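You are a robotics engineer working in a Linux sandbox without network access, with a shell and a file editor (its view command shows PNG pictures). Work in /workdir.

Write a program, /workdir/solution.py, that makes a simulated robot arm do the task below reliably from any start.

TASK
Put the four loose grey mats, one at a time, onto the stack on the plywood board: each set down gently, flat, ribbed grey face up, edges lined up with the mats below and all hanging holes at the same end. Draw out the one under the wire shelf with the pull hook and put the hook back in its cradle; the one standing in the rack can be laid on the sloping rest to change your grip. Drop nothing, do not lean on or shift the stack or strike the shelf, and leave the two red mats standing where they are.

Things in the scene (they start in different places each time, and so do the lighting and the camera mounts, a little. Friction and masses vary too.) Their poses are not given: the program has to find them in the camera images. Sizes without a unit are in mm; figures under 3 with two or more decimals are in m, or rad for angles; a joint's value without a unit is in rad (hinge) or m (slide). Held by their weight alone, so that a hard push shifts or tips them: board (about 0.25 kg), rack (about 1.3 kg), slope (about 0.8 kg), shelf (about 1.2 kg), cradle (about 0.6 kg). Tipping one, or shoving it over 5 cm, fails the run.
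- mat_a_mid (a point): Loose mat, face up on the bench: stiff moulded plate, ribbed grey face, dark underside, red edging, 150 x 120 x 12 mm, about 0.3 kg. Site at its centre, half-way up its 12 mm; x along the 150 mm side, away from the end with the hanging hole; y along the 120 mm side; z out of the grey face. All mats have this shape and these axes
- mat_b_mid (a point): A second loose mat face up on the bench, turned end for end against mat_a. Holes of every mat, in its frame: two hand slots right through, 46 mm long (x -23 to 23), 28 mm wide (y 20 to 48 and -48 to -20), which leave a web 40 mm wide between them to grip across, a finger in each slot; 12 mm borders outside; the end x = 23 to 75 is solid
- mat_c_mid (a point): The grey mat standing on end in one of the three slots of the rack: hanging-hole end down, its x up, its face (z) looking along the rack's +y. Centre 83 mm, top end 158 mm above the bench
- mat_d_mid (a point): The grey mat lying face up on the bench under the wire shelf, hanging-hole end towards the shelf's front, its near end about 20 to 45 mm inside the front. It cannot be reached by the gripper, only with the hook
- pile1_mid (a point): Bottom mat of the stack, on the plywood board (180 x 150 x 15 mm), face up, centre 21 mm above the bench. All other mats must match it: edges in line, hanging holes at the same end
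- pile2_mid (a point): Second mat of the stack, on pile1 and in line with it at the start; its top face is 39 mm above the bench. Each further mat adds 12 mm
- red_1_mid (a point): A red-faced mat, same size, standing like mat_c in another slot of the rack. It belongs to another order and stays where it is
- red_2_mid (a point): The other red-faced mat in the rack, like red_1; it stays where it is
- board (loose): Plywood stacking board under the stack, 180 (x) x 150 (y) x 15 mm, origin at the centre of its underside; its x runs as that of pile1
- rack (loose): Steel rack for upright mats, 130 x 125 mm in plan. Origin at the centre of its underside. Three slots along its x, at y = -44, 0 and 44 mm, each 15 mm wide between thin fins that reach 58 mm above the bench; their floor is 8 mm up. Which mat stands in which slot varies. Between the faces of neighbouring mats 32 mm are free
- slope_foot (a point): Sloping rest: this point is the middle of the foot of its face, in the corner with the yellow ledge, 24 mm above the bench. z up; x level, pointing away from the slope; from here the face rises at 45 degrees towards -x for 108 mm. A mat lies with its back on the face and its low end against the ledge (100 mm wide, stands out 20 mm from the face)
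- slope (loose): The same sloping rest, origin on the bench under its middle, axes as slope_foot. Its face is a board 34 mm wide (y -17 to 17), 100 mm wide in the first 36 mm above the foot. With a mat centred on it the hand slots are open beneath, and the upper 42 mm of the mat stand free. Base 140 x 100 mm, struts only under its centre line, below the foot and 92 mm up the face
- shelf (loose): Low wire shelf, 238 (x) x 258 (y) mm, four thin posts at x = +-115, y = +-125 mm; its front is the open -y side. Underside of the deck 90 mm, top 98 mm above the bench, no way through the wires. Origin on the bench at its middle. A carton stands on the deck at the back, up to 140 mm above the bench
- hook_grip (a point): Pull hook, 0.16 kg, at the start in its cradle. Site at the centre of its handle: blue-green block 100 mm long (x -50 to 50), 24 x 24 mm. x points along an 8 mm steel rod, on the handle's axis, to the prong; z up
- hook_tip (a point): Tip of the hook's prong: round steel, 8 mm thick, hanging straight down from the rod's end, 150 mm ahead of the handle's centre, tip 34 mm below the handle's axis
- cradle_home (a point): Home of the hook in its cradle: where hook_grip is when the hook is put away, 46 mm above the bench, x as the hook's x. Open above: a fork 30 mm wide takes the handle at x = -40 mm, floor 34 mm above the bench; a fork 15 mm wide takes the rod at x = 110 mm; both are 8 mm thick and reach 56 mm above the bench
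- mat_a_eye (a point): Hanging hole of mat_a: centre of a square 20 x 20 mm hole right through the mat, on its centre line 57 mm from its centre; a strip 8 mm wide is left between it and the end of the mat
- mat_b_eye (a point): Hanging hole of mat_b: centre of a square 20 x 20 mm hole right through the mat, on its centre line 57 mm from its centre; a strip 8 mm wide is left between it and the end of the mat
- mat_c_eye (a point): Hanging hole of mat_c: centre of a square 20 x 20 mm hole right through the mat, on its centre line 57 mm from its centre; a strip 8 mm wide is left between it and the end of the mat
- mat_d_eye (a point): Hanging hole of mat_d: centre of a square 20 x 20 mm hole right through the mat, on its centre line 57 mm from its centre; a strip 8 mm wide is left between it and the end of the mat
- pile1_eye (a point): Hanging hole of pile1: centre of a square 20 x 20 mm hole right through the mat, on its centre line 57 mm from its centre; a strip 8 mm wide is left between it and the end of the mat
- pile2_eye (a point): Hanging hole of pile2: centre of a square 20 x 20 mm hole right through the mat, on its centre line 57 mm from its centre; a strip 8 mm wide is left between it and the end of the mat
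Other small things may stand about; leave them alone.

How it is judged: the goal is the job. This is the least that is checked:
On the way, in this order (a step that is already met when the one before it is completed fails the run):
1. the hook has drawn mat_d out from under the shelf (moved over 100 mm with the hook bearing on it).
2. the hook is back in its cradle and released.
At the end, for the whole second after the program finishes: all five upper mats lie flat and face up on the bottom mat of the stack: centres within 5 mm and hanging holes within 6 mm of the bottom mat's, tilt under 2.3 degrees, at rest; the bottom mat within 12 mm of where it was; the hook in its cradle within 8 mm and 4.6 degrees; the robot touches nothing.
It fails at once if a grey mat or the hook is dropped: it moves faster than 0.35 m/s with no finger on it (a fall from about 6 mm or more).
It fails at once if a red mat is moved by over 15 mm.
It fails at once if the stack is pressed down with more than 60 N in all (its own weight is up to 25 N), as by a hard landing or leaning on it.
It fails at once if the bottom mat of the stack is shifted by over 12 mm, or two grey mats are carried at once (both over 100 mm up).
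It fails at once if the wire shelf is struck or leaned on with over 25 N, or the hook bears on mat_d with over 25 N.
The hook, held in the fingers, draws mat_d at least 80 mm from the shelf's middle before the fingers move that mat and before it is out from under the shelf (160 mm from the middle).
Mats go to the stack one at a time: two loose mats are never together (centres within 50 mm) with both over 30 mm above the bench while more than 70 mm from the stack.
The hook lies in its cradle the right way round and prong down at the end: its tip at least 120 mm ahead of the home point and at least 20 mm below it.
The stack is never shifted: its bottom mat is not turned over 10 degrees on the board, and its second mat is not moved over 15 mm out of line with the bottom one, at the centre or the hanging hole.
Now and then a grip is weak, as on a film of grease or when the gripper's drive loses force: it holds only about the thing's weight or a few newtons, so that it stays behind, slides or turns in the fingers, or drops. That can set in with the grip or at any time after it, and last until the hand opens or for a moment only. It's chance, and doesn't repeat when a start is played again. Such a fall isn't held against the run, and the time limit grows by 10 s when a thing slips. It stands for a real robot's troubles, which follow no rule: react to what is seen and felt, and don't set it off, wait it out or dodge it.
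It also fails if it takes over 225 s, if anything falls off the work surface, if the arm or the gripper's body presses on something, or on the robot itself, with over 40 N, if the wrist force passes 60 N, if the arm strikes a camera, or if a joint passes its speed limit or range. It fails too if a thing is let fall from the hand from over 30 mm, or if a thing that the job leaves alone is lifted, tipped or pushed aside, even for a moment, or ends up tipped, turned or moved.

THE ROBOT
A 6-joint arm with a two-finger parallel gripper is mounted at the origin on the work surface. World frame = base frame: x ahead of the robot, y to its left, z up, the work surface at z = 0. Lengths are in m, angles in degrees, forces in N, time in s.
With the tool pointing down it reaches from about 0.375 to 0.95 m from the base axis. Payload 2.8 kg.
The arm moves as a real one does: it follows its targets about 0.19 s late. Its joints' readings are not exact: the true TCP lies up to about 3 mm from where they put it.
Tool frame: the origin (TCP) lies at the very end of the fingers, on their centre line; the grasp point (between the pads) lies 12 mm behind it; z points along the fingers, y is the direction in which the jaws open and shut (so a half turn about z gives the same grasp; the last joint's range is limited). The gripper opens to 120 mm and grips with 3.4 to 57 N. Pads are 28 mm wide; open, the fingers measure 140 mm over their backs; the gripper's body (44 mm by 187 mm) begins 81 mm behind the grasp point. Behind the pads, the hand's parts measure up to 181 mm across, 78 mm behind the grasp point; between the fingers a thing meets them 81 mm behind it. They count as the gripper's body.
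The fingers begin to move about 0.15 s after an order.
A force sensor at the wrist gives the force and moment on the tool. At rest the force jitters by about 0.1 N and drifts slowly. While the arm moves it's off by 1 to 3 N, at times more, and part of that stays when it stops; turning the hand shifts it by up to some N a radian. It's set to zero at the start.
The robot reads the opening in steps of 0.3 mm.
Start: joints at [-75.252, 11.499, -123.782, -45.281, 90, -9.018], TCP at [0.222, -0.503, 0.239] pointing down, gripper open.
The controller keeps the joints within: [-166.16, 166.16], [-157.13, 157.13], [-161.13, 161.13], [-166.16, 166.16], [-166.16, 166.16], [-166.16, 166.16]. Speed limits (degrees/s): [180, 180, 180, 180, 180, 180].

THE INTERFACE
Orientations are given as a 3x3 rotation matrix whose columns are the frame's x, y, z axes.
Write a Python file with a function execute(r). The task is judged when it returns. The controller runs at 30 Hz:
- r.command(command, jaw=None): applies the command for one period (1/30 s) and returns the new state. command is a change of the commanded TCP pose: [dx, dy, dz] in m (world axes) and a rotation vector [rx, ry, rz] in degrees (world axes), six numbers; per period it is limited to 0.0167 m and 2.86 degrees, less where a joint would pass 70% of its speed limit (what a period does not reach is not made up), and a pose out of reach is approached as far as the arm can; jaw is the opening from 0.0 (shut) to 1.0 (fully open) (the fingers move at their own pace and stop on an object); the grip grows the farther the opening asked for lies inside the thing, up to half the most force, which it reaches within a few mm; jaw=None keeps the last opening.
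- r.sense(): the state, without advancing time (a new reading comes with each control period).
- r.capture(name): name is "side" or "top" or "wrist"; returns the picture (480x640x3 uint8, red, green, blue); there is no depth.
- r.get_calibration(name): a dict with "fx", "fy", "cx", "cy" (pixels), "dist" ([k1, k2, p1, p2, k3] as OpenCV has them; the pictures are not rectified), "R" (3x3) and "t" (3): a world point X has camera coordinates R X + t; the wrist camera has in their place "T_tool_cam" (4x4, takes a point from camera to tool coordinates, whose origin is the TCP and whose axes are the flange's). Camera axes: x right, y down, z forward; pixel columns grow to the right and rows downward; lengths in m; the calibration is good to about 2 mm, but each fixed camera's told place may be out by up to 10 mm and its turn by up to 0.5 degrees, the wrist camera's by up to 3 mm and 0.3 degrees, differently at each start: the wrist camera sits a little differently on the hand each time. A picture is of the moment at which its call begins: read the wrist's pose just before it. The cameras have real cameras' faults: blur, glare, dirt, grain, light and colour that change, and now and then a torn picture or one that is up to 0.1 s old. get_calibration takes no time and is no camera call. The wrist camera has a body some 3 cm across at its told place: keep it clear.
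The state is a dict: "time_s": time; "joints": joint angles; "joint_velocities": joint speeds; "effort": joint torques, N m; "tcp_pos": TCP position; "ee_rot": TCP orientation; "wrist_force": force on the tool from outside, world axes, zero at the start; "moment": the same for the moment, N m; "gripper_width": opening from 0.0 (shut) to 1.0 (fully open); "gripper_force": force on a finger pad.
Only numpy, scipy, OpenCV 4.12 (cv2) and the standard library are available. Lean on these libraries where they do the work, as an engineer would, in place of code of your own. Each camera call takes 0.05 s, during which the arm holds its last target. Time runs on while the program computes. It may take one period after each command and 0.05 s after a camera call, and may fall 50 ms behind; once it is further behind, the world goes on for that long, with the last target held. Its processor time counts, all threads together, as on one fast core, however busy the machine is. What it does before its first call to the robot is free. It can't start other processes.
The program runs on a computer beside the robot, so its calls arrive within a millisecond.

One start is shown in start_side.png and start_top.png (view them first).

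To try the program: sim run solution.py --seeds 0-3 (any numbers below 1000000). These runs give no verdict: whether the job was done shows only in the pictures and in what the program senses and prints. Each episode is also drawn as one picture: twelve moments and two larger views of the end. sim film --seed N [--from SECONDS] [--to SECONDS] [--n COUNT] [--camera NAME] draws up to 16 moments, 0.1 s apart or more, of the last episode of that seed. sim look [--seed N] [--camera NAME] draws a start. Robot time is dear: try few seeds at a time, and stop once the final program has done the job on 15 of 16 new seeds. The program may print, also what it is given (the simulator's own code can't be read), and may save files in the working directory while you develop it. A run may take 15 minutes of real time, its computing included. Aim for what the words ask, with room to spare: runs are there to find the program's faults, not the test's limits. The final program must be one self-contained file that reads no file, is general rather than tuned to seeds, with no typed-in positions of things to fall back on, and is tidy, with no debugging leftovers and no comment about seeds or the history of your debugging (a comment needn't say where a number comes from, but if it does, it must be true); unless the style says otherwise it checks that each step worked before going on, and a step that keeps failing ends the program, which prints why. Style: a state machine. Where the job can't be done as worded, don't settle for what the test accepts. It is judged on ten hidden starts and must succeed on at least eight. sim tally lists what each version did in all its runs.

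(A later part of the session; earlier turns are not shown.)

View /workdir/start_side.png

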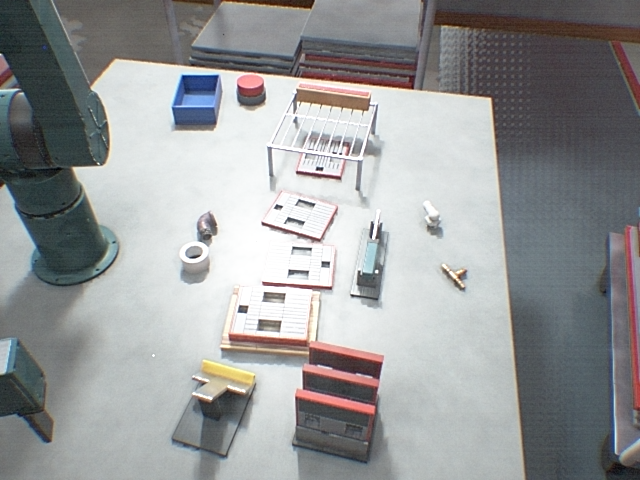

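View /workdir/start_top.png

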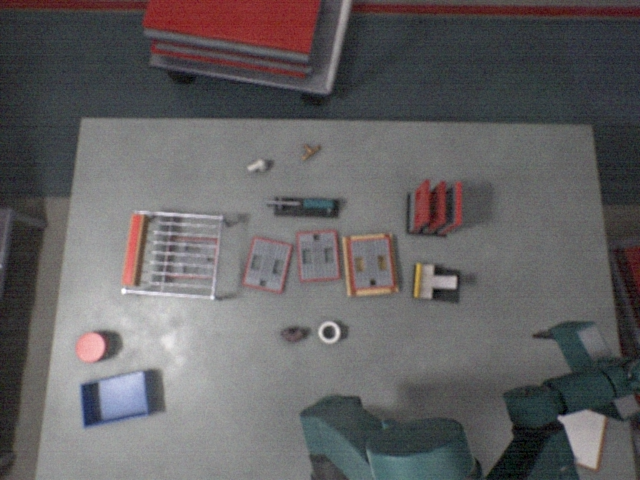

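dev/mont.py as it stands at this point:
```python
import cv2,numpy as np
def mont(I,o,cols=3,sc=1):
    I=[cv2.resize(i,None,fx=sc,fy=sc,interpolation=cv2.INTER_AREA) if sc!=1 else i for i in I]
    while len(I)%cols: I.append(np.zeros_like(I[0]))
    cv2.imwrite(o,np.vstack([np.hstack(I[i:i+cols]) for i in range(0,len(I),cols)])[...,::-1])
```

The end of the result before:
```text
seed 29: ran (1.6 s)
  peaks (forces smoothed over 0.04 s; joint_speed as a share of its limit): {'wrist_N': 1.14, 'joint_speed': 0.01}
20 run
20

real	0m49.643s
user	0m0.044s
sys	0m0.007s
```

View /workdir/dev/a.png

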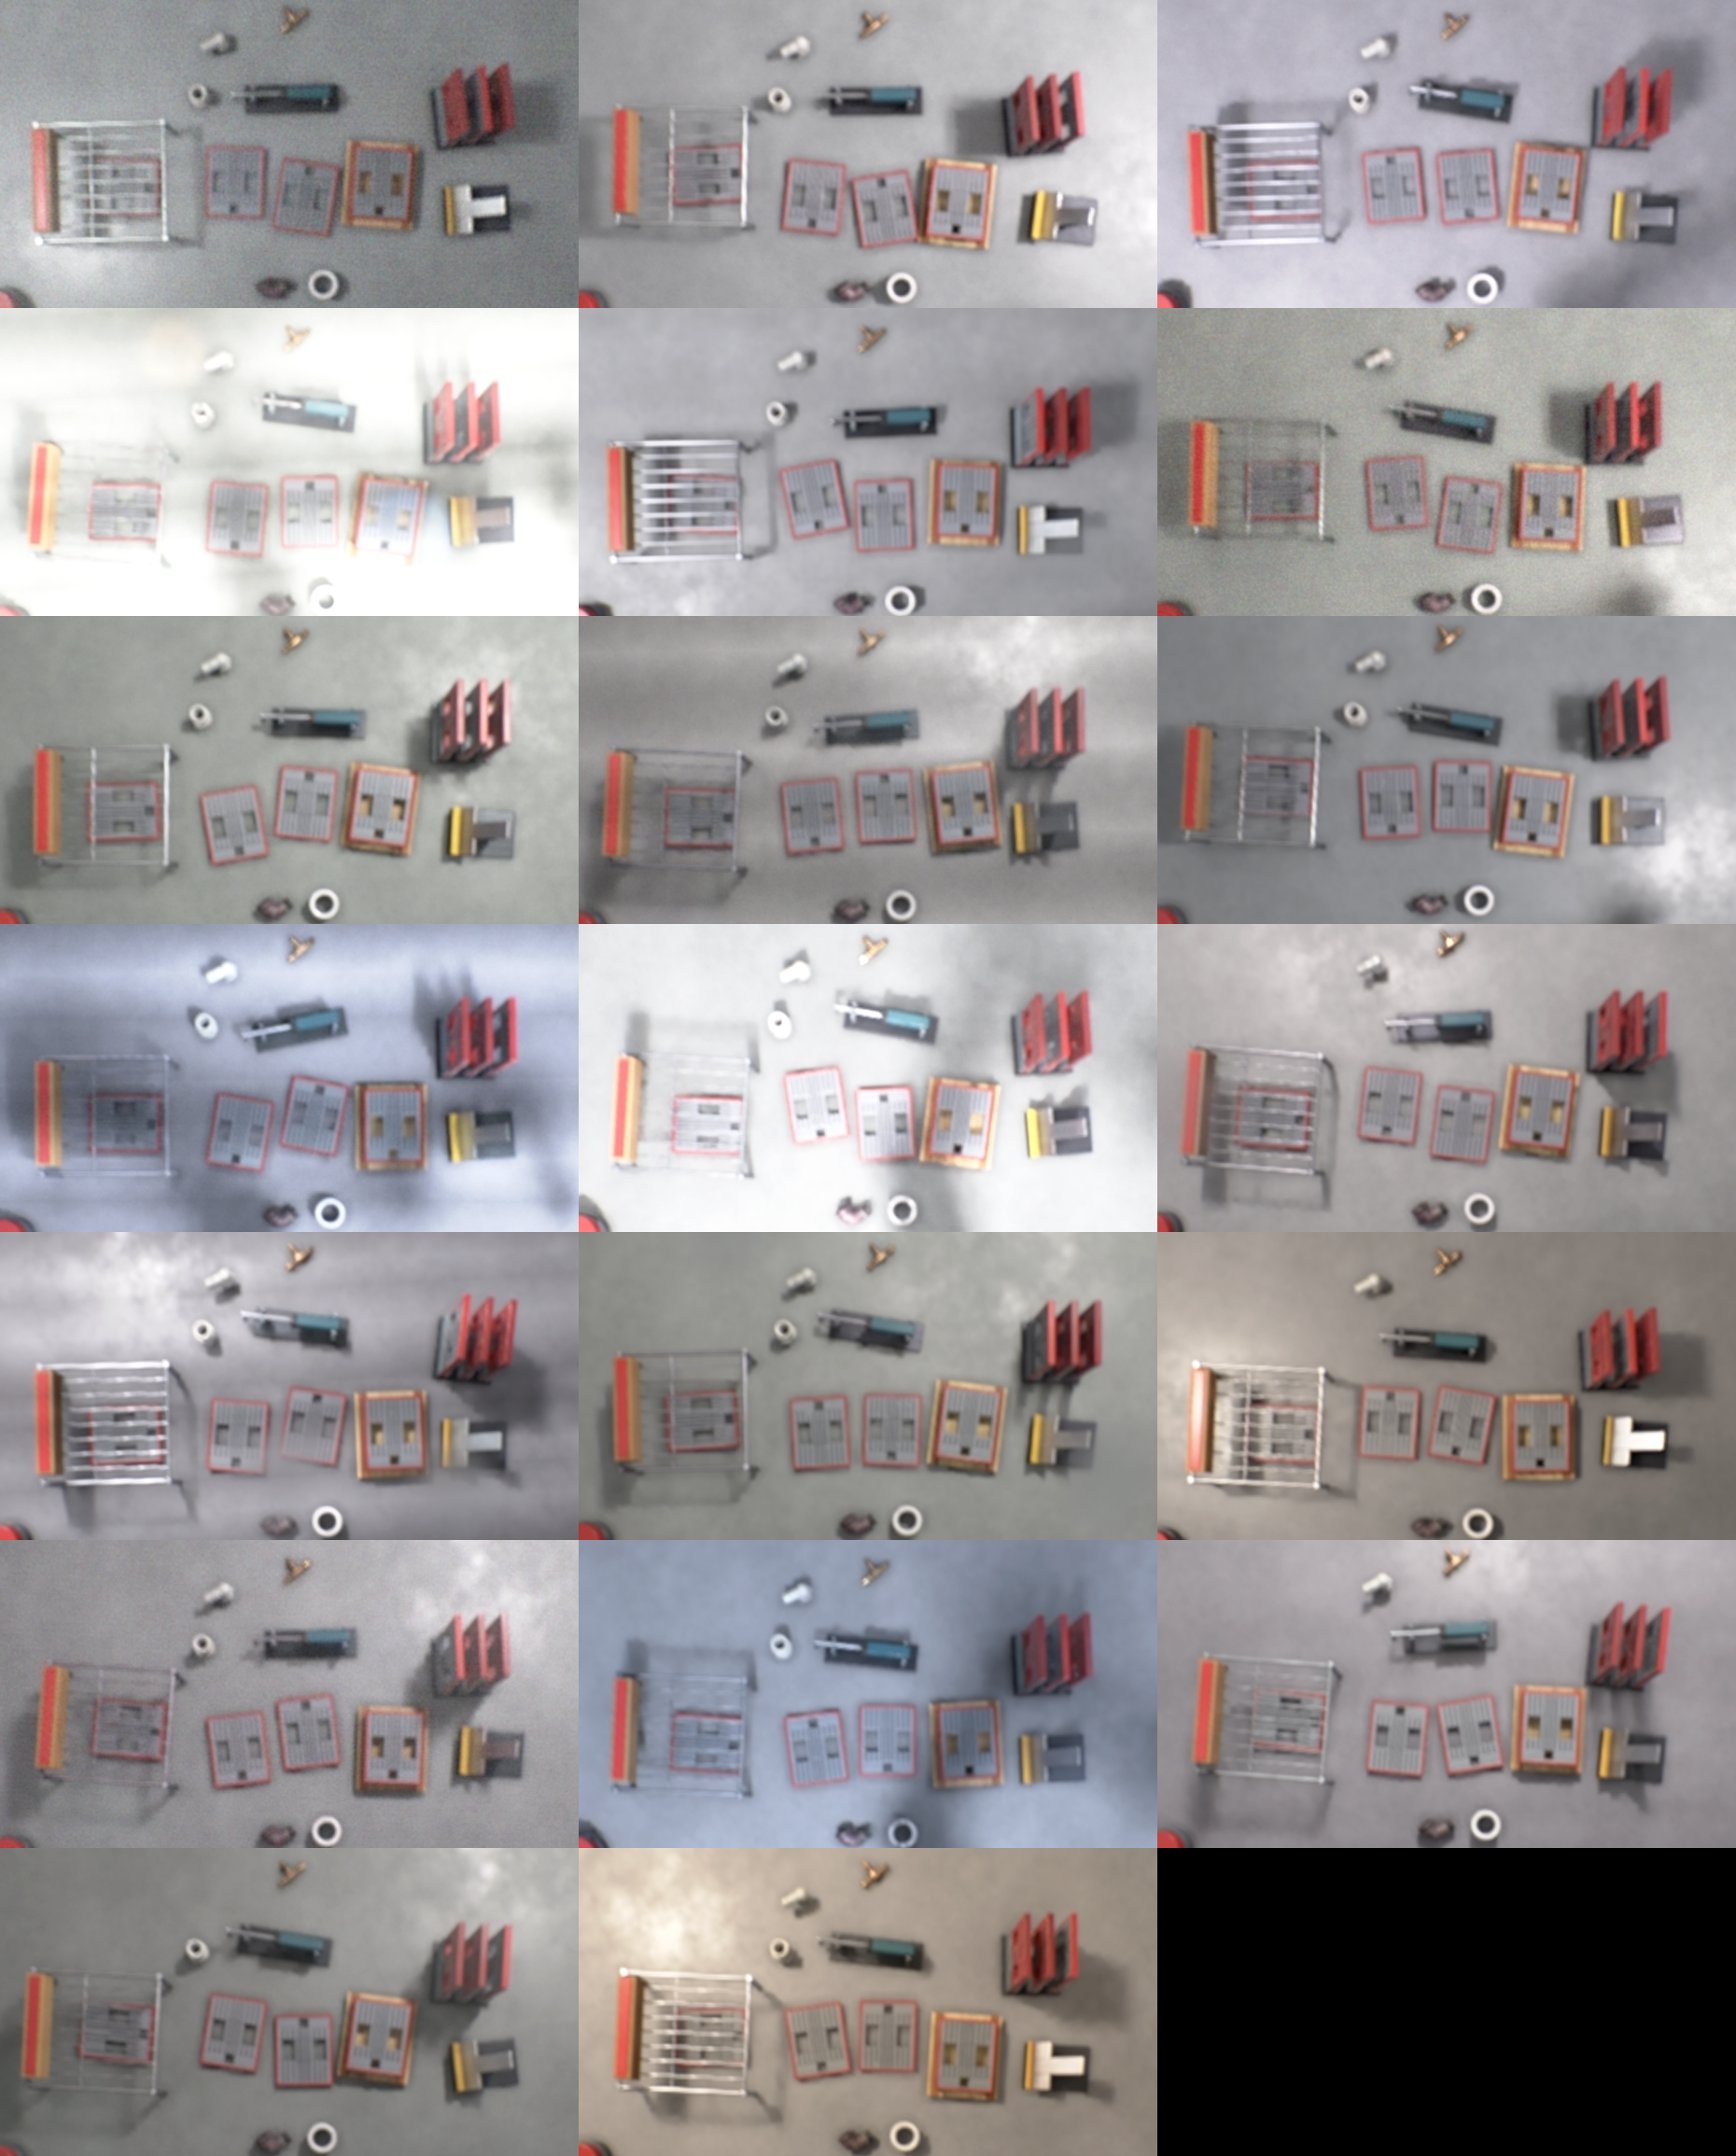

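```bash
cd /workdir/dev; cat > p1_vision.py <<'E'
"""Stack four grey mats: two from the bench, one from under the shelf, one from the rack.

The top camera gives a rough plan of the bench. The wrist camera, whose mount is
calibrated on the stack, measures each thing by fitting its edges. A state machine
(class Job) does the work; each state checks its result and names the next state.
Lengths are in m and angles in degrees unless a name or comment says otherwise.
"""
from collections import Counter, namedtuple

import cv2
import numpy as np
from scipy.ndimage import map_coordinates
from scipy.optimize import least_squares
from scipy.spatial.transform import Rotation

MM = 0.001
X, Y, Z = np.eye(3)

MAT_LENGTH, MAT_WIDTH, MAT_THICKNESS = 150 * MM, 120 * MM, 12 * MM
EDGING = 4.0            # mm, width of the red band round a mat's face
EYE_X = -57 * MM
FIRST_STACK_TOP = 39 * MM
RACK_TOP, RACK_PITCH = 158 * MM, 44 * MM
SLOPE_FOOT_Z = 24 * MM
HOOK_HOME_Z = 46 * MM
HOOK_TIP = np.array([150, 0, -34]) * MM
CARTON_TOP = 140 * MM


# ---------------------------------------------------------------- geometry

def rotation(vector):
    return cv2.Rodrigues(np.radians(np.asarray(vector, float)))[0]


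def pose(position=(0, 0, 0), orientation=np.eye(3)):
    T = np.eye(4)
    T[:3, :3], T[:3, 3] = orientation, position
    return T


def level_pose(x, y, z, yaw):
    return pose((x, y, z), rotation(yaw * Z))


def apply(T, points):
    return np.asarray(points) @ T[:3, :3].T + T[:3, 3]


def shifted(T, offset):
    """T moved by an offset in world axes."""
    return pose(offset) @ T


def yaw_of(T):
    return np.degrees(np.arctan2(T[1, 0], T[0, 0]))


def wrap(angle):
    return (angle + 180) % 360 - 180


def angle_between(a, b):
    return np.degrees(np.arccos(np.clip(a @ b, -1, 1)))


def unit(v):
    return v / np.linalg.norm(v)


def distance(A, B):
    """Horizontal distance between two poses."""
    return np.linalg.norm(A[:2, 3] - B[:2, 3])


HALF_TURN = pose(orientation=rotation(180 * Z))


# ---------------------------------------------------------------- pictures

RED, YELLOW, TEAL, LIGHT = range(4)


class Camera:
    """Intrinsics of one camera; turns its pictures into undistorted colour channels."""

    def __init__(self, calibration):
        c = calibration
        self.K = np.array([[c["fx"], 0, c["cx"]], [0, c["fy"], c["cy"]], [0, 0, 1]])
        self.maps = cv2.initUndistortRectifyMap(
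            self.K, np.asarray(c["dist"], float), None, self.K, (640, 480), cv2.CV_32FC1)

    def channels(self, picture):
        """Redness, yellowness, tealness and brightness, with the bench taken as neutral grey."""
        rgb = cv2.remap(picture, *self.maps, cv2.INTER_LINEAR, borderMode=cv2.BORDER_REPLICATE)
        rgb = cv2.GaussianBlur(rgb.astype(np.float32), (0, 0), 0.7)
        sample = rgb[:400:8, ::8].reshape(-1, 3) + 1
        tint = sample / sample.mean(axis=1, keepdims=True)
        neutral = (np.ptp(tint, axis=1) < 0.5) & (sample.min(axis=1) >= np.median(sample.min(axis=1)))
        white = np.median(sample[neutral] if neutral.any() else sample, axis=0)
        r, g, b = (plane / w for plane, w in zip(cv2.split(rgb), white))
        return cv2.merge([r - g - np.maximum(g - b, 0), np.minimum(r, g) - b,
                          np.minimum(g, b) - r - 0.5 * np.abs(g - b), (r + g + b) / 3])


class View:
    """One picture with the place of its camera: carrier (the tool or the world) times mount."""

    def __init__(self, camera, picture, mount, carrier=np.eye(4), clear=None):
        self.K, self.mount, self.carrier = camera.K, mount, carrier
        self.channels = camera.channels(picture)
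        self.clear = np.ones((480, 640), np.uint8) if clear is None else clear
        self.colours = np.maximum(self.channels, 0) / (self.channels[..., LIGHT:] + 0.25)
        self.colours[..., LIGHT] = self.channels[..., LIGHT]
        self.colours *= self.clear[..., None]

    @property
    def place(self):
        return self.carrier @ self.mount

    def project(self, points, mount=None):
        place = self.place if mount is None else self.carrier @ mount
        q = (points - place[:3, 3]) @ place[:3, :3] @ self.K.T
        return q[..., :2] / np.maximum(q[..., 2:], 1e-3)

    def sees(self, pixels):
        u, v = np.moveaxis(np.round(pixels).astype(int), -1, 0)
        inside = (u >= 2) & (u < 638) & (v >= 2) & (v < 478)
        return inside & (self.clear[np.clip(v, 0, 479), np.clip(u, 0, 639)] > 0)

    def rectify(self, T, half, step, image=None):
        """The x-y plane of T, 2 * half + 1 cells square, x along the columns and y along the rows."""
        M = np.linalg.inv(self.place) @ T
        cells = np.array([[step, 0, -half * step], [0, step, -half * step], [0, 0, 1]])
        return cv2.warpPerspective(self.colours if image is None else image,
                                   self.K @ M[:3, [0, 1, 3]] @ cells, (2 * half + 1,) * 2,
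                                   flags=cv2.INTER_LINEAR | cv2.WARP_INVERSE_MAP)

    def patch(self, T, channel, xs, ys, z):
        """Values of a channel on a grid (mm, in frame T); NaN where it is out of sight."""
        gx, gy = np.meshgrid(xs, ys)
        pixels = self.project(apply(T, np.stack([gx, gy, np.full(gx.shape, z)], -1) * MM))
        values = map_coordinates(self.colours[..., channel], [pixels[..., 1], pixels[..., 0]], order=1)
        return np.where(self.sees(pixels), values, np.nan)


def hand_mask(K, mount, opening):
    """1 where the wrist camera sees past the fingers and the gripper's body."""
    clear = np.ones((480, 640), np.uint8)
    to_camera = np.linalg.inv(mount)
    inner = opening / 2 / MM
    for side in (-1, 1):
        finger = [(x, side * (inner + y), z) for x in (-17, 17)
                  for y, z in ((-3, 3), (13, 3), (-3, -80), (22, -80))]
        knuckle = [(x, side * (inner + y), z) for x in (-20, 22) for y in (-12, 40) for z in (-78, -95)]
        for corners in (finger, knuckle):
            q = apply(to_camera, np.array(corners) * MM) @ K.T
            cv2.fillConvexPoly(clear, cv2.convexHull((q[:, :2] / q[:, 2:]).astype(np.int32)), 0)
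    q = K @ apply(to_camera, np.array([26, 0, -93]) * MM)
    clear[int(q[1] / q[2]):] = 0
    return clear


# ---------------------------------------------------------------- rough search
# A pattern scores a place from box(channel, x0, x1, y0, y1): the mean colour of a
# rectangle, in mm, in the frame of the thing looked for.

def geometric_mean(parts):
    return np.prod([np.maximum(p, 0.002) for p in parts], axis=0) ** (1 / len(parts))


def mat_pattern(box):
    sides = []
    for s in (-1, 1):
        sides.append(box(RED, 69 * s, 77 * s, -50, 50) - box(RED, 52 * s, 62 * s, -45, 45))
        for t in (-1, 1):
            sides.append(box(RED, 0, 65 * t, 54 * s, 62 * s) - box(RED, 0, 58 * t, 37 * s, 47 * s))
    return geometric_mean(sides)


def board_pattern(box):
    wood = [box(YELLOW, -90, 90, 60 * s, 78 * s) for s in (-1, 1)]
    wood += [box(YELLOW, 75 * s, 93 * s, -75, 75) for s in (-1, 1)]
    return geometric_mean(wood + [mat_pattern(box)] * 4)


def ledge_pattern(box):
    bar = np.minimum(box(YELLOW, -10, 10, -48, 0), box(YELLOW, -10, 10, 0, 48))
    beyond = np.maximum(box(YELLOW, -10, 10, -75, -55), box(YELLOW, -10, 10, 55, 75))
    return bar - beyond - box(YELLOW, 14, 24, -48, 48) - box(RED, -30, 30, -50, 50)


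def handle_pattern(box):
    bar = np.minimum(box(TEAL, -44, 0, -11, 11), box(TEAL, 0, 44, -11, 11))
    beside = np.maximum(box(TEAL, -44, 44, -36, -20), box(TEAL, -44, 44, 20, 36))
    return bar - beside - box(TEAL, -66, -50, -11, 11) / 2 - box(TEAL, 50, 66, -11, 11) / 2


def rack_pattern(box):
    bars = [box(RED, 0, 58 * s, y - 6, y + 6) for y in (-44, 0, 44) for s in (-1, 1)]
    around = box(RED, -58, 58, 54, 64) + box(RED, -58, 58, -64, -54)
    return geometric_mean(bars) - around / 4


def carton_pattern(box):
    bar = np.minimum.reduce([box(RED, x, x + 45, -10, 10) for x in (-90, -45, 0, 45)])
    return bar - np.maximum(box(RED, -90, 90, 30, 50), box(RED, -90, 90, -50, -30))


PATTERN_REACH = 96 * MM


def search(view, pattern, centre, radius, step, yaws, count=1, allowed=None):
    """The best places (level poses, at the height of centre) for a pattern, best first."""
    n, border = int(radius / step), int(PATTERN_REACH / step) + 2
    size = 2 * n + 1
    grid = np.stack(np.meshgrid(*[np.arange(-n, n + 1) * step] * 2), -1)
    found = []
    for yaw in yaws:
        frame = level_pose(*centre, yaw)
        planes, means = cv2.split(view.rectify(frame, n + border, step)), {}

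        def box(channel, x0, x1, y0, y1):
            (x0, x1), (y0, y1) = sorted((x0, x1)), sorted((y0, y1))
            w, h = (int((b - a) * MM / step / 2) * 2 + 1 for a, b in ((x0, x1), (y0, y1)))
            if (channel, w, h) not in means:
                means[channel, w, h] = cv2.blur(planes[channel], (w, h))
            u, v = (border + round((a + b) / 2 * MM / step) for a, b in ((x0, x1), (y0, y1)))
            return means[channel, w, h][v:v + size, u:u + size]

        score = np.float32(pattern(box))
        rows, columns = np.nonzero((score == cv2.dilate(score, np.ones((9, 9)))) & (score > 0.004))
        points = grid[rows, columns] @ frame[:2, :2].T + frame[:2, 3]
        found += [(s, p, yaw) for s, p in zip(score[rows, columns], points)]
    best = []
    for _, p, yaw in sorted(found, key=lambda f: -f[0]):
        T = level_pose(*p, centre[2], yaw)
        if (allowed is None or allowed(T)) and all(distance(T, B) > 0.07 for B in best):
            best.append(T)
            if len(best) == count:
                break
    return best


# ---------------------------------------------------------------- edge fitting

# Sample points on a thing's edges. Across an edge, along `inward`, `channel` rises
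# (or just changes, if it is LIGHT). `group` numbers the straight edge a point is on.
Edges = namedtuple("Edges", "points along inward channel group")
Fit = namedtuple("Fit", "pose support")     # support: share of each edge in sight that was found
FLAT, UPRIGHT, FREE = (0, 1, 5), (0, 1, 2, 5), (0, 1, 2, 3, 4, 5)


def edges(lines):
    """Edges from (start, end, inward, channel) in mm."""
    parts = []
    for group, (a, b, inward, channel) in enumerate(lines):
        a, b = np.array(a) * MM, np.array(b) * MM
        n = max(6, int(np.linalg.norm(b - a) / (4 * MM)))
        parts.append((np.linspace(a, b, n), np.tile(unit(b - a), (n, 1)), np.tile(inward, (n, 1)),
                      np.full(n, channel), np.full(n, group)))
    return Edges(*map(np.concatenate, zip(*parts)))


def face_lines(low_x):
    """The inner rim of a mat's red edging, from x = low_x up."""
    x, y = 75 - EDGING, 60 - EDGING
    lines = [((low_x, s * y, 6), (x - 3, s * y, 6), s * Y, RED) for s in (-1, 1)]
    return lines + [((x, 3 - y, 6), (x, y - 3, 6), X, RED)]


MAT_EDGES = edges(face_lines(EDGING - 72)
                  + [((EDGING - 75, EDGING - 57, 6), (EDGING - 75, 57 - EDGING, 6), -X, RED)])


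def find_edges(view, model, T, reach):
    """Looks across each model edge for the edge in the picture, up to `reach` pixels away.

    Returns the pixels found, the normals there, which points were found, and which are in sight.
    """
    points = apply(T, model.points)
    pixels = view.project(points)
    along = view.project(points + model.along @ T[:3, :3].T * MM) - pixels
    inward = view.project(points + model.inward @ T[:3, :3].T * MM) - pixels
    along /= np.linalg.norm(along, axis=1, keepdims=True) + 1e-9
    normal = along[:, ::-1] * (1, -1)
    normal *= np.where(np.sum(normal * inward, axis=1) < 0, -1, 1)[:, None]
    offsets = np.arange(-reach - 2, reach + 3)
    line = pixels[:, None] + offsets[None, :, None] * normal[:, None]
    rows = np.arange(len(points))
    profile = 0
    for side in (-1.5, 0, 1.5):
        where = np.float32(np.clip(line + side * along[:, None], -10, 1000))
        profile = profile + cv2.remap(view.channels, where, None, cv2.INTER_LINEAR)[rows, :, model.channel] / 3
    rise = profile[:, 2:] - profile[:, :-2]
    rise = np.where(model.channel[:, None] == LIGHT, np.abs(rise) / 2, rise)
    rise *= view.sees(line[:, 2:]) & view.sees(line[:, :-2])
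    peak = (rise[:, 1:-1] >= rise[:, :-2]) & (rise[:, 1:-1] > rise[:, 2:])
    k = np.argmax(rise[:, 1:-1] * peak * np.exp(-0.5 * (offsets[2:-2] / reach) ** 2), axis=1) + 1
    a, b, c = rise[rows, k - 1], rise[rows, k], rise[rows, k + 1]
    shift = offsets[k + 1] + np.clip(0.5 * (a - c) / np.minimum(a - 2 * b + c, -1e-6), -0.5, 0.5)
    in_sight = view.sees(pixels - 2 * normal) & view.sees(pixels + 2 * normal)
    return pixels + shift[:, None] * normal, normal, in_sight & peak[rows, k - 1] & (b > 0.03), in_sight


def nudged(T, change, axes):
    """T moved along and turned about some of its own axes (0-2 in mm, 3-5 in degrees)."""
    full = np.zeros(6)
    full[list(axes)] = change
    return T @ pose(full[:3] * MM, rotation(full[3:]))


def edge_errors(view, model, T, found, mount=None):
    target, normal, hit, _ = found
    return np.sum((view.project(apply(T, model.points[hit]), mount) - target[hit]) * normal[hit], axis=1)


def fit(views, model, T, axes, reaches=(9, 5, 3)):
    """Moves T along the given axes until the model's edges lie on those in the views."""
    for reach in reaches:
        found = [find_edges(v, model, T, reach) for v in views]

        def errors(change):
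            moved = nudged(T, change, axes)
            return np.concatenate([edge_errors(v, model, moved, f) for v, f in zip(views, found)]
                                  + [0.05 * change])

        T = nudged(T, least_squares(errors, np.zeros(len(axes)), loss="cauchy", f_scale=reach / 5,
                                    max_nfev=8, xtol=1e-3, ftol=1e-3).x, axes)
    good, seen = np.zeros((2, model.group[-1] + 1))
    for v in views:
        _, _, hit, in_sight = found = find_edges(v, model, T, 3)
        np.add.at(good, model.group[hit], np.abs(edge_errors(v, model, T, found)) < 1.2)
        np.add.at(seen, model.group, in_sight)
    return Fit(T, np.where(seen >= 4, good / np.maximum(seen, 1), np.nan))


def calibrate_mount(views, T):
    """The wrist camera's mount and the pose of a level mat that best explain several views of it."""
    told = views[0].mount
    trust = np.array([0.5, 0.5, 0.5, 5, 5, 5])
    change = np.zeros(6)
    for _ in range(2):
        fits = [fit([v], MAT_EDGES, T, UPRIGHT).pose for v in views]
        found = [find_edges(v, MAT_EDGES, F, 3) for v, F in zip(views, fits)]

        def errors(p):
            mount, mat = nudged(told, p[:6], FREE), nudged(T, p[6:], FLAT)
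            return np.concatenate([edge_errors(v, MAT_EDGES, mat, f, mount) for v, f in zip(views, found)]
                                  + [trust * p[:6]])

        p = least_squares(errors, np.r_[change, 0, 0, 0], loss="soft_l1", max_nfev=20).x
        change, T = p[:6], nudged(T, p[6:], FLAT)
    return nudged(told, change, FREE), T
E
cat > t1.py <<'E'
import pickle,glob,time
from p1_vision import *
from mont import mont
np.set_printoptions(precision=1,suppress=True,linewidth=200)
def topview(cal,pics):
    c=cal['top'];return View(Camera(c),np.median(pics,0).astype('u1'),np.linalg.inv(pose(c['t'],c['R'])))
def inreach(T): return 0.375<np.hypot(*T[:2,3])<0.95 and T[0,3]>0.3
if __name__=='__main__':
  for f in sorted(glob.glob('snap_*.pkl')):
    cal,d=pickle.load(open(f,'rb'));t=time.process_time()
    v=topview(cal,d['top']);o=[]
    for pat,z,n in [(board_pattern,.03,1),(mat_pattern,.012,4),(ledge_pattern,.035,1),(handle_pattern,.058,1),(rack_pattern,.158,1),(carton_pattern,.14,1)]:
        for T in search(v,pat,(.55,0,z),.68,.004,range(0,180,6),n,inreach): o.append('%d,%d,%d'%(T[0,3]*1e3,T[1,3]*1e3,yaw_of(T)))
        o.append('|')
    print(' '.join(o),round(time.process_time()-t,2))
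E
python3 t1.py
```

```bash
cd /workdir/dev; cat > t2.py <<'E'
import pickle,glob,time
from p1_vision import *
from mont import mont
np.set_printoptions(precision=2,suppress=True,linewidth=200)
def wv(cal,sh,mount=None):
    n,t,s,im=sh;c=Camera(cal['wrist']);m=cal['wrist']['T_tool_cam'] if mount is None else mount
    v=View(c,im,m,pose(s['tcp_pos'],s['ee_rot']),hand_mask(c.K,m,s['gripper_width']*.12));v.im=cv2.remap(im,*c.maps,1);return v
def fm(T): return np.r_[T[:3,3]*1e3,yaw_of(T),T[2,:2]*57.3]
def draw(v,model,T,im=None):
    im=(v.im*(0.6+0.4*v.clear[...,None])).astype('u1') if im is None else im
    for p in v.project(apply(T,model.points)): cv2.circle(im,tuple(np.round(p*8).astype(int)),8,(0,255,0),-1,8,3)
    return im
if __name__=='__main__':
 I=[]
 for k in range(3):
  cal,l,S=pickle.load(open('sv%d.pkl'%k,'rb'));D={x[1]:x for x in S}
  mount=None
  for it in range(2):
   for tags,c in [(['stack0','stack1','stack2','slope0','slope'],(.53,-.1,.039)),(['stack0','mat','stack1','hook1'],(.54,.05,.012)),(['mat','mat2','shelf0'],(.54,.2,.012))]:
    V=[wv(cal,D[t],mount) for t in tags]
    t=time.process_time()
    T=search(V[1],mat_pattern,c,.05,.002,range(-30,30,3))[0]@pose((0,0,-.006))
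    t1=time.process_time()
    for tg,v in zip(tags,V):
        F=fit([v],MAT_EDGES,T,UPRIGHT,(12,6,3));print(k,it,tg,fm(F.pose),F.support,fm(fit([v],MAT_EDGES,F.pose,FREE).pose))
        if k==0 and it==0: I.append(draw(v,MAT_EDGES,F.pose))
    print(t1-t,time.process_time()-t1)
    if it==0 and c[2]>.03: m,TT=calibrate_mount(V[:3],T);print('mount',fm(TT),(m-V[0].mount)[:3,3]*1e3,Rotation.from_matrix(m[:3,:3]@V[0].mount[:3,:3].T).as_rotvec(degrees=True))
   mount=m
 v=wv(cal,D['mat2'],mount);T=fit([v],MAT_EDGES,T,UPRIGHT).pose
 cv2.imwrite('b.png',v.rectify(T@pose((0,0,.006)),450,.0002,v.im)[...,::-1])
 mont(I,'a.png')
E
python3 t2.py
```

```text
491,-94,174 | 495,-94,174 464,65,174 498,216,0 485,457,84 | 434,-236,90 | 676,57,96 | 638,-272,6 | 506,576,0 | 1.15
452,-90,174 | 442,63,12 468,217,174 456,-90,174 515,446,96 | 426,-256,84 | 670,47,90 | 620,-253,6 | 518,572,0 | 1.22
485,-113,174 | 489,-118,174 491,215,6 487,57,6 482,580,0 | 426,-260,84 | 661,24,84 | 634,-276,0 | 486,576,0 | 1.05
438,-108,174 | 435,213,174 450,452,90 454,56,0 440,-111,168 | 431,-250,102 | 657,24,84 | 618,-248,0 | 466,579,174 | 1.1
474,-108,0 | 474,-112,0 479,214,12 446,68,0 469,454,84 | 412,-223,96 | 644,17,96 | 610,-268,0 | 482,584,0 | 1.13
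462,-116,0 | 466,-120,0 492,207,6 446,51,174 498,452,90 | 425,-270,96 | 637,63,78 | 618,-260,0 | 510,572,0 | 1.43
475,-96,174 | 442,218,12 470,456,90 479,-97,174 488,62,174 | 427,-244,84 | 655,5,84 | 639,-258,174 | 470,572,0 | 1.34
480,-103,6 | 458,219,6 483,61,6 480,-107,6 482,588,0 | 434,-216,90 | 648,54,96 | 622,-260,0 | 462,588,0 | 1.32
468,-83,174 | 502,68,0 490,222,6 472,-88,174 539,592,174 | 450,-232,90 | 650,48,78 | 642,-267,6 | 523,586,174 | 1.28
454,-116,0 | 478,47,168 442,206,168 454,-120,0 462,452,90 | 427,-246,96 | 667,45,102 | 622,-276,0 | 474,572,0 | 1.17
463,-95,174 | 467,-99,174 462,63,6 499,211,6 458,444,90 | 438,-244,96 | 672,18,78 | 630,-273,6 | 481,570,174 | 1.54
487,-97,174 | 490,-102,174 500,222,174 460,65,174 471,474,84 | 440,-233,84 | 667,68,96 | 634,-264,0 | 494,584,174 | 1.24
454,-120,0 | 458,-124,0 451,211,174 474,48,168 454,452,90 | 434,-228,90 | 678,38,84 | 629,-273,174 | 458,568,0 | 1.18
473,-112,174 | 460,203,6 466,48,0 486,455,96 473,-112,174 | 443,-250,84 | 671,51,78 | 626,-288,0 | 490,568,0 | 1.29
450,-96,0 | 474,69,168 450,-100,0 481,224,174 458,452,90 | 438,-236,90 | 642,80,90 | 616,-246,6 | 606,-190,174 | 1.2
442,-120,0 | 439,209,6 475,60,6 442,-124,0 484,445,84 | 433,-265,84 | 666,19,90 | 614,-266,6 | 492,561,174 | 1.23
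453,-110,6 | 458,60,0 453,-114,6 443,213,6 478,576,0 | 418,-232,90 | 640,58,84 | 622,-272,0 | 462,576,0 | 1.12
482,-116,0 | 463,206,174 470,48,12 486,-120,0 503,439,84 | 429,-232,84 | 680,57,96 | 635,-262,174 | 500,564,174 | 1.13
480,-89,174 | 454,68,0 484,-89,174 494,220,168 494,468,84 | 415,-251,96 | 672,76,78 | 618,-268,0 | 486,592,0 | 1.07
442,-105,174 | 486,60,0 475,209,6 441,-109,174 482,568,0 | 420,-235,84 | 662,47,90 | 638,-248,0 | 482,560,0 | 1.19
```

```text
0 0 stack0 [ 474.35 -119.24   31.75   -6.74    0.      0.  ] [0.85 0.85 0.77 0.  ] [ 474.7  -119.3    32.73   -6.74    0.42    1.57]
0 0 stack1 [ 475.59 -118.79   32.07   -6.86    0.      0.  ] [0.75 0.81 0.81  nan] [ 475.77 -118.78   31.78   -6.81    0.61   -0.47]
0 0 stack2 [ 473.12 -120.11   32.39   -6.88    0.      0.  ] [0.87 0.88 0.35 0.  ] [ 473.31 -122.29   25.33   -6.69    0.92   -4.68]
0 0 slope0 [ 470.54 -115.77   34.57   -6.73    0.      0.  ] [0.88  nan 0.81  nan] [ 470.5  -115.75   34.6    -6.68   -0.16    0.05]
0 0 slope [ 472.27 -117.99   30.34   -6.69    0.      0.  ] [0.71 0.91 0.81  nan] [ 473.11 -124.69   42.5    -6.3    -0.48   -3.87]
0.03021267399999994 0.15876903900000006
mount [ 475.02 -120.77   33.     -6.84    0.      0.  ] [-2.55  3.   -2.27] [0.24 0.53 0.  ]
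0 0 stack0 [534.14  56.48   2.69   4.43   0.     0.  ] [0.56 0.56 0.   0.  ] [534.14  56.48   2.69   4.37   0.16   0.02]
0 0 mat [528.02  55.92   5.48   4.24   0.     0.  ] [0.35 0.28 0.   0.  ] [528.02  55.92   5.46   4.25   0.33  -0.  ]
0 0 stack1 [527.9   56.32   3.4    4.46   0.     0.  ] [0.38 0.87 0.    nan] [527.9   56.32   3.4    4.45   0.02   0.  ]
0 0 hook1 [528.02  52.39   3.66   4.32   0.     0.  ] [0.75 0.64 0.   0.  ] [528.02  52.38   3.73   4.33   0.18  -0.1 ]
0.03170052000000001 0.10299299399999984
0 0 mat [497.63 212.79   3.95   4.36   0.     0.  ] [0.62 1.   0.    nan] [497.63 212.81   3.95   4.     0.48  -0.02]
0 0 mat2 [497.56 212.33   5.33   4.15   0.     0.  ] [0.76 0.76 0.    nan] [497.56 212.33   5.38   4.13   0.29   0.02]
0 0 shelf0 [498.09 208.57   2.06   3.95   0.     0.  ] [0.   0.82 0.   0.  ] [498.09 208.56   2.06   3.96  -0.     0.  ]
0.022158713999999913 0.07112501999999998
0 1 stack0 [ 474.7  -120.82   32.54   -6.77    0.      0.  ] [0.85 0.85 0.77 0.  ] [ 475.24 -120.9    33.77   -6.74    0.93    1.9 ]
0 1 stack1 [ 475.12 -120.73   33.1    -6.83    0.      0.  ] [0.71 0.8  0.81  nan] [ 475.51 -120.75   32.73   -6.8     1.23   -0.22]
0 1 stack2 [ 475.05 -120.67   33.18   -6.8     0.      0.  ] [0.95 0.88 0.31 0.  ] [ 475.27 -122.75   26.28   -6.73    0.41   -4.8 ]
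0 1 slope0 [ 469.7  -117.07   34.68   -6.6     0.      0.  ] [0.86  nan 0.95  nan] [ 469.84 -117.12   34.67   -6.77    0.56   -0.07]
0 1 slope [ 472.32 -120.27   33.41   -6.41    0.      0.  ] [0.69 0.85 0.81  nan] [ 471.89 -111.69   17.94   -7.64    1.87    5.64]
0.02383184500000013 0.11903096499999988
0 1 stack0 [529.74  54.53   5.12   4.73   0.     0.  ] [0.62 0.61 0.   0.  ] [529.75  54.52   5.14   4.52   0.42   0.07]
0 1 mat [529.77  54.17   7.17   3.85   0.     0.  ] [0.35 0.22 0.   0.  ] [529.77  54.17   7.15   3.92   0.97  -0.  ]
0 1 stack1 [529.75  54.28   6.18   4.88   0.     0.  ] [0.33 0.82 0.    nan] [529.75  54.27   6.19   4.05   1.03   0.03]
0 1 hook1 [529.87  52.16   1.41   4.31   0.     0.  ] [ nan 0.65 0.   0.  ] [529.87  52.15   1.41   4.3    0.     0.  ]
0.03283939499999988 0.09868938900000002
0 1 mat [505.4  211.06   6.62   4.8    0.     0.  ] [0.52 1.   0.    nan] [505.4  211.09   6.62   4.01   1.05  -0.02]
0 1 mat2 [517.71 211.93   6.77   4.22   0.     0.  ] [0.65 0.62 0.   0.  ] [517.71 211.89   7.09   4.13   0.89   0.15]
0 1 shelf0 [504.89 210.69   6.29   4.01   0.     0.  ] [ nan 0.79 0.   0.  ] [504.89 210.69   6.29   4.01   0.     0.  ]
0.02612530299999971 0.052723020000000176
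1 0 stack0 [ 487.7  -110.24   29.82   -6.66    0.      0.  ] [1. 1. 1. 1.] [ 487.74 -110.24   29.98   -6.66    0.15    0.06]
1 0 stack1 [ 487.67 -109.87   30.45   -6.68    0.      0.  ] [ 1.  1.  1. nan] [ 487.72 -109.89   30.46   -6.68    0.14    0.12]
1 0 stack2 [ 489.44 -110.17   30.92   -6.71    0.      0.  ] [1. 1. 1. 1.] [ 489.44 -110.16   30.96   -6.71    0.04    0.08]
1 0 slope0 [ 485.07 -106.92   27.94   -6.63    0.      0.  ] [ 1. nan  1. nan] [ 485.02 -106.77   28.13   -6.57   -0.12    0.41]
1 0 slope [ 485.14 -109.51   29.64   -6.62    0.      0.  ] [1. 1. 1. 1.] [ 485.14 -109.6    29.8    -6.64   -0.07   -0.15]
0.028021260000000048 0.07803217400000007
mount [ 488.74 -109.24   33.     -6.67    0.      0.  ] [ 1.55  0.   -2.06] [ 0.15 -0.12  0.01]
1 0 stack0 [492.94  54.94   2.07  10.27   0.     0.  ] [1. 1. 1. 1.] [493.    54.8    2.37  10.27   0.08  -0.17]
1 0 mat [495.04  54.74   3.78  10.32   0.     0.  ] [ 1.  1.  1. nan] [495.08  54.76   3.59  10.28   0.23   0.29]
1 0 stack1 [493.    54.85   3.    10.31   0.     0.  ] [1. 1. 1. 1.] [493.07  54.67   3.28  10.3    0.08  -0.16]
1 0 hook1 [496.13  52.41   2.29  10.37   0.     0.  ] [1.   0.83 1.    nan] [495.55  52.13   1.03  10.52   0.1   -0.8 ]
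0.02286374999999996 0.06919871799999999
1 0 mat [498.51 208.49   3.24   7.2    0.     0.  ] [ 1.  1.  1. nan] [498.45 208.85   2.62   7.16   0.12   0.21]
1 0 mat2 [500.02 208.52   3.56   7.18   0.     0.  ] [1. 1. 1. 1.] [500.01 208.5    3.55   7.17   0.02   0.23]
1 0 shelf0 [503.26 207.22   2.29   7.16   0.     0.  ] [1. 1. 1. 1.] [503.27 207.29   2.34   7.12  -0.06   0.15]
0.02531189399999967 0.05219570200000012
1 1 stack0 [ 488.51 -109.33   32.27   -6.65    0.      0.  ] [1. 1. 1. 1.] [ 488.52 -109.34   32.31   -6.66    0.02    0.19]
1 1 stack1 [ 488.68 -109.2    32.71   -6.68    0.      0.  ] [ 1.  1.  1. nan] [ 488.7  -109.22   32.79   -6.69   -0.      0.25]
1 1 stack2 [ 488.77 -109.15   33.36   -6.71    0.      0.  ] [1. 1. 1. 1.] [ 488.79 -109.17   33.32   -6.73   -0.11   -0.07]
1 1 slope0 [ 486.3  -106.99   30.56   -6.62    0.      0.  ] [ 1. nan  1. nan] [ 486.28 -106.89   30.92   -6.58   -0.06    0.47]
1 1 slope [ 486.09 -108.97   32.82   -6.67    0.      0.  ] [1. 1. 1. 1.] [ 486.05 -108.83   32.56   -6.65   -0.19   -0.02]
0.02136773599999975 0.08842516599999994
1 1 stack0 [494.14  14.07 -17.79  -6.7    0.     0.  ] [1.   0.04 0.08 0.14] [497.56   7.54   1.59  -6.81   0.95  35.34]
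1 1 mat [506.8   -1.99  10.51   9.65   0.     0.  ] [0.1  0.   0.46  nan] [509.44  -2.58  11.73   7.37   5.47  12.31]
1 1 stack1 [494.65  15.23 -10.82  -6.71   0.     0.  ] [1.   0.04 0.04 0.2 ] [492.56  17.86 -13.73  -5.47  -6.8   22.64]
1 1 hook1 [504.48   5.69   5.3    9.65   0.     0.  ] [nan 0.  1.  0.4] [504.16   5.64   5.52   8.98  -0.01   2.41]
0.02226186500000038 0.1113659039999999
1 1 mat [499.56 208.9    6.43   7.17   0.     0.  ] [ 1.  1.  1. nan] [499.41 209.51   5.4    7.17  -0.01   0.35]
1 1 mat2 [500.99 209.23   5.99   7.17   0.     0.  ] [1. 1. 1. 1.] [500.95 209.2    5.89   7.16  -0.09   0.4 ]
1 1 shelf0 [502.29 208.08   5.1    7.18   0.     0.  ] [1. 1. 1. 1.] [502.29 208.07   5.03   7.11  -0.19   0.09]
0.021900929999999708 0.05030715500000005
2 0 stack0 [ 482.59 -103.52   31.01   -3.47    0.      0.  ] [1. 1. 1. 1.] [ 482.65 -103.51   31.22   -3.45    0.21   -0.19]
2 0 stack1 [ 482.36 -103.05   31.71   -3.45    0.      0.  ] [ 1.  1.  1. nan] [ 482.45 -103.05   31.62   -3.45    0.3    -0.02]
2 0 stack2 [ 483.32 -100.74   31.83   -3.44    0.      0.  ] [1. 1. 1. 1.] [ 483.33 -100.73   31.87   -3.44    0.02    0.06]
2 0 slope0 [ 479.24 -101.7    28.94   -3.44    0.      0.  ] [ 1. nan  1. nan] [ 479.4  -101.98   28.88   -3.64    0.38   -0.48]
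2 0 slope [ 481.09 -102.57   29.95   -3.26    0.      0.  ] [1. 1. 1. 1.] [ 481.23 -103.31   31.16   -3.4     0.22   -0.44]
0.04107410899999975 0.15815357899999993
mount [ 481.71 -101.47   33.     -3.46    0.      0.  ] [ 0.25 -0.5  -0.72] [ 0.24 -0.23  0.03]
2 0 stack0 [480.67   6.49   2.78   0.17   0.     0.  ] [0.03 0.06 0.65 0.38] [476.15  21.93 -17.7   -0.01 -19.49   0.74]
2 0 mat [481.21   9.84   3.19  -0.35   0.     0.  ] [0.41 0.   0.65  nan] [483.7   10.24   2.77  -1.13   5.87   3.86]
2 0 stack1 [481.02   4.64   7.14  -0.17   0.     0.  ] [0.   0.44 0.69  nan] [481.21   4.62   7.09  -0.14   0.57  -0.24]
2 0 hook1 [484.1    3.9    7.96  -0.13   0.     0.  ] [nan  0.  1. nan] [484.06   3.9    7.98  -0.2    0.03  -0.04]
0.037692271000000055 0.1461409679999992
2 0 mat [495.66 212.37   2.77  11.18   0.     0.  ] [ 1.  1.  1. nan] [495.82 211.62   3.98  11.2   -0.07  -0.39]
2 0 mat2 [496.64 211.69   4.65  11.1    0.     0.  ] [1. 1. 1. 1.] [496.71 211.7    4.8   11.09   0.22  -0.21]
2 0 shelf0 [498.55 213.26   2.9   11.02   0.     0.  ] [1. 1. 1. 1.] [498.56 213.51   3.39  11.06   0.2    0.23]
0.03341253600000016 0.05946261800000041
2 1 stack0 [ 481.54 -101.52   32.49   -3.48    0.      0.  ] [1. 1. 1. 1.] [ 481.53 -101.52   32.45   -3.48   -0.03    0.04]
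2 1 stack1 [ 481.67 -101.42   32.85   -3.47    0.      0.  ] [ 1.  1.  1. nan] [ 481.69 -101.44   32.85   -3.48    0.05    0.22]
2 1 stack2 [ 481.73 -101.42   33.21   -3.45    0.      0.  ] [1. 1. 1. 1.] [ 481.75 -101.46   33.07   -3.47   -0.22   -0.18]
2 1 slope0 [480.51 -99.64  31.01  -3.43   0.     0.  ] [ 1. nan  1. nan] [480.68 -99.65  31.01  -3.61   0.33  -0.01]
2 1 slope [ 480.35 -101.28   32.71   -3.39    0.      0.  ] [1. 1. 1. 1.] [ 480.36 -101.46   32.95   -3.43   -0.06   -0.21]
0.02697824599999965 0.08272008100000061
2 1 stack0 [479.62   8.47   4.94   0.16   0.     0.  ] [0.03 0.06 0.65 0.33] [474.5   23.76 -16.69  -0.38 -17.66  -0.92]
2 1 mat [480.51  11.72   4.59  -0.32   0.     0.  ] [0.5  0.   0.65  nan] [482.9   12.05   4.17  -1.21   5.59   4.21]
2 1 stack1 [480.06   7.15   7.67  -0.18   0.     0.  ] [0.   0.44 0.65  nan] [480.16   7.13   7.64  -0.17   0.3   -0.13]
2 1 hook1 [481.51   9.36   8.24  -0.23   0.     0.  ] [nan  0.  1. nan] [481.53   9.36   8.23  -0.2   -0.02   0.01]
0.026433364000000736 0.07348953899999966
2 1 mat [495.07 213.49   5.47  11.11   0.     0.  ] [ 1.  1.  1. nan] [495.19 212.83   6.53  11.17  -0.21  -0.34]
2 1 mat2 [495.9  213.38   6.03  11.07   0.     0.  ] [1. 1. 1. 1.] [495.9  213.38   6.02  11.06   0.05   0.08]
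2 1 shelf0 [496.43 212.31   5.09  11.06   0.     0.  ] [1. 1. 1. 1.] [496.43 212.28   5.03  11.03  -0.11   0.01]
0.021105836000000266 0.046803973000000276
```

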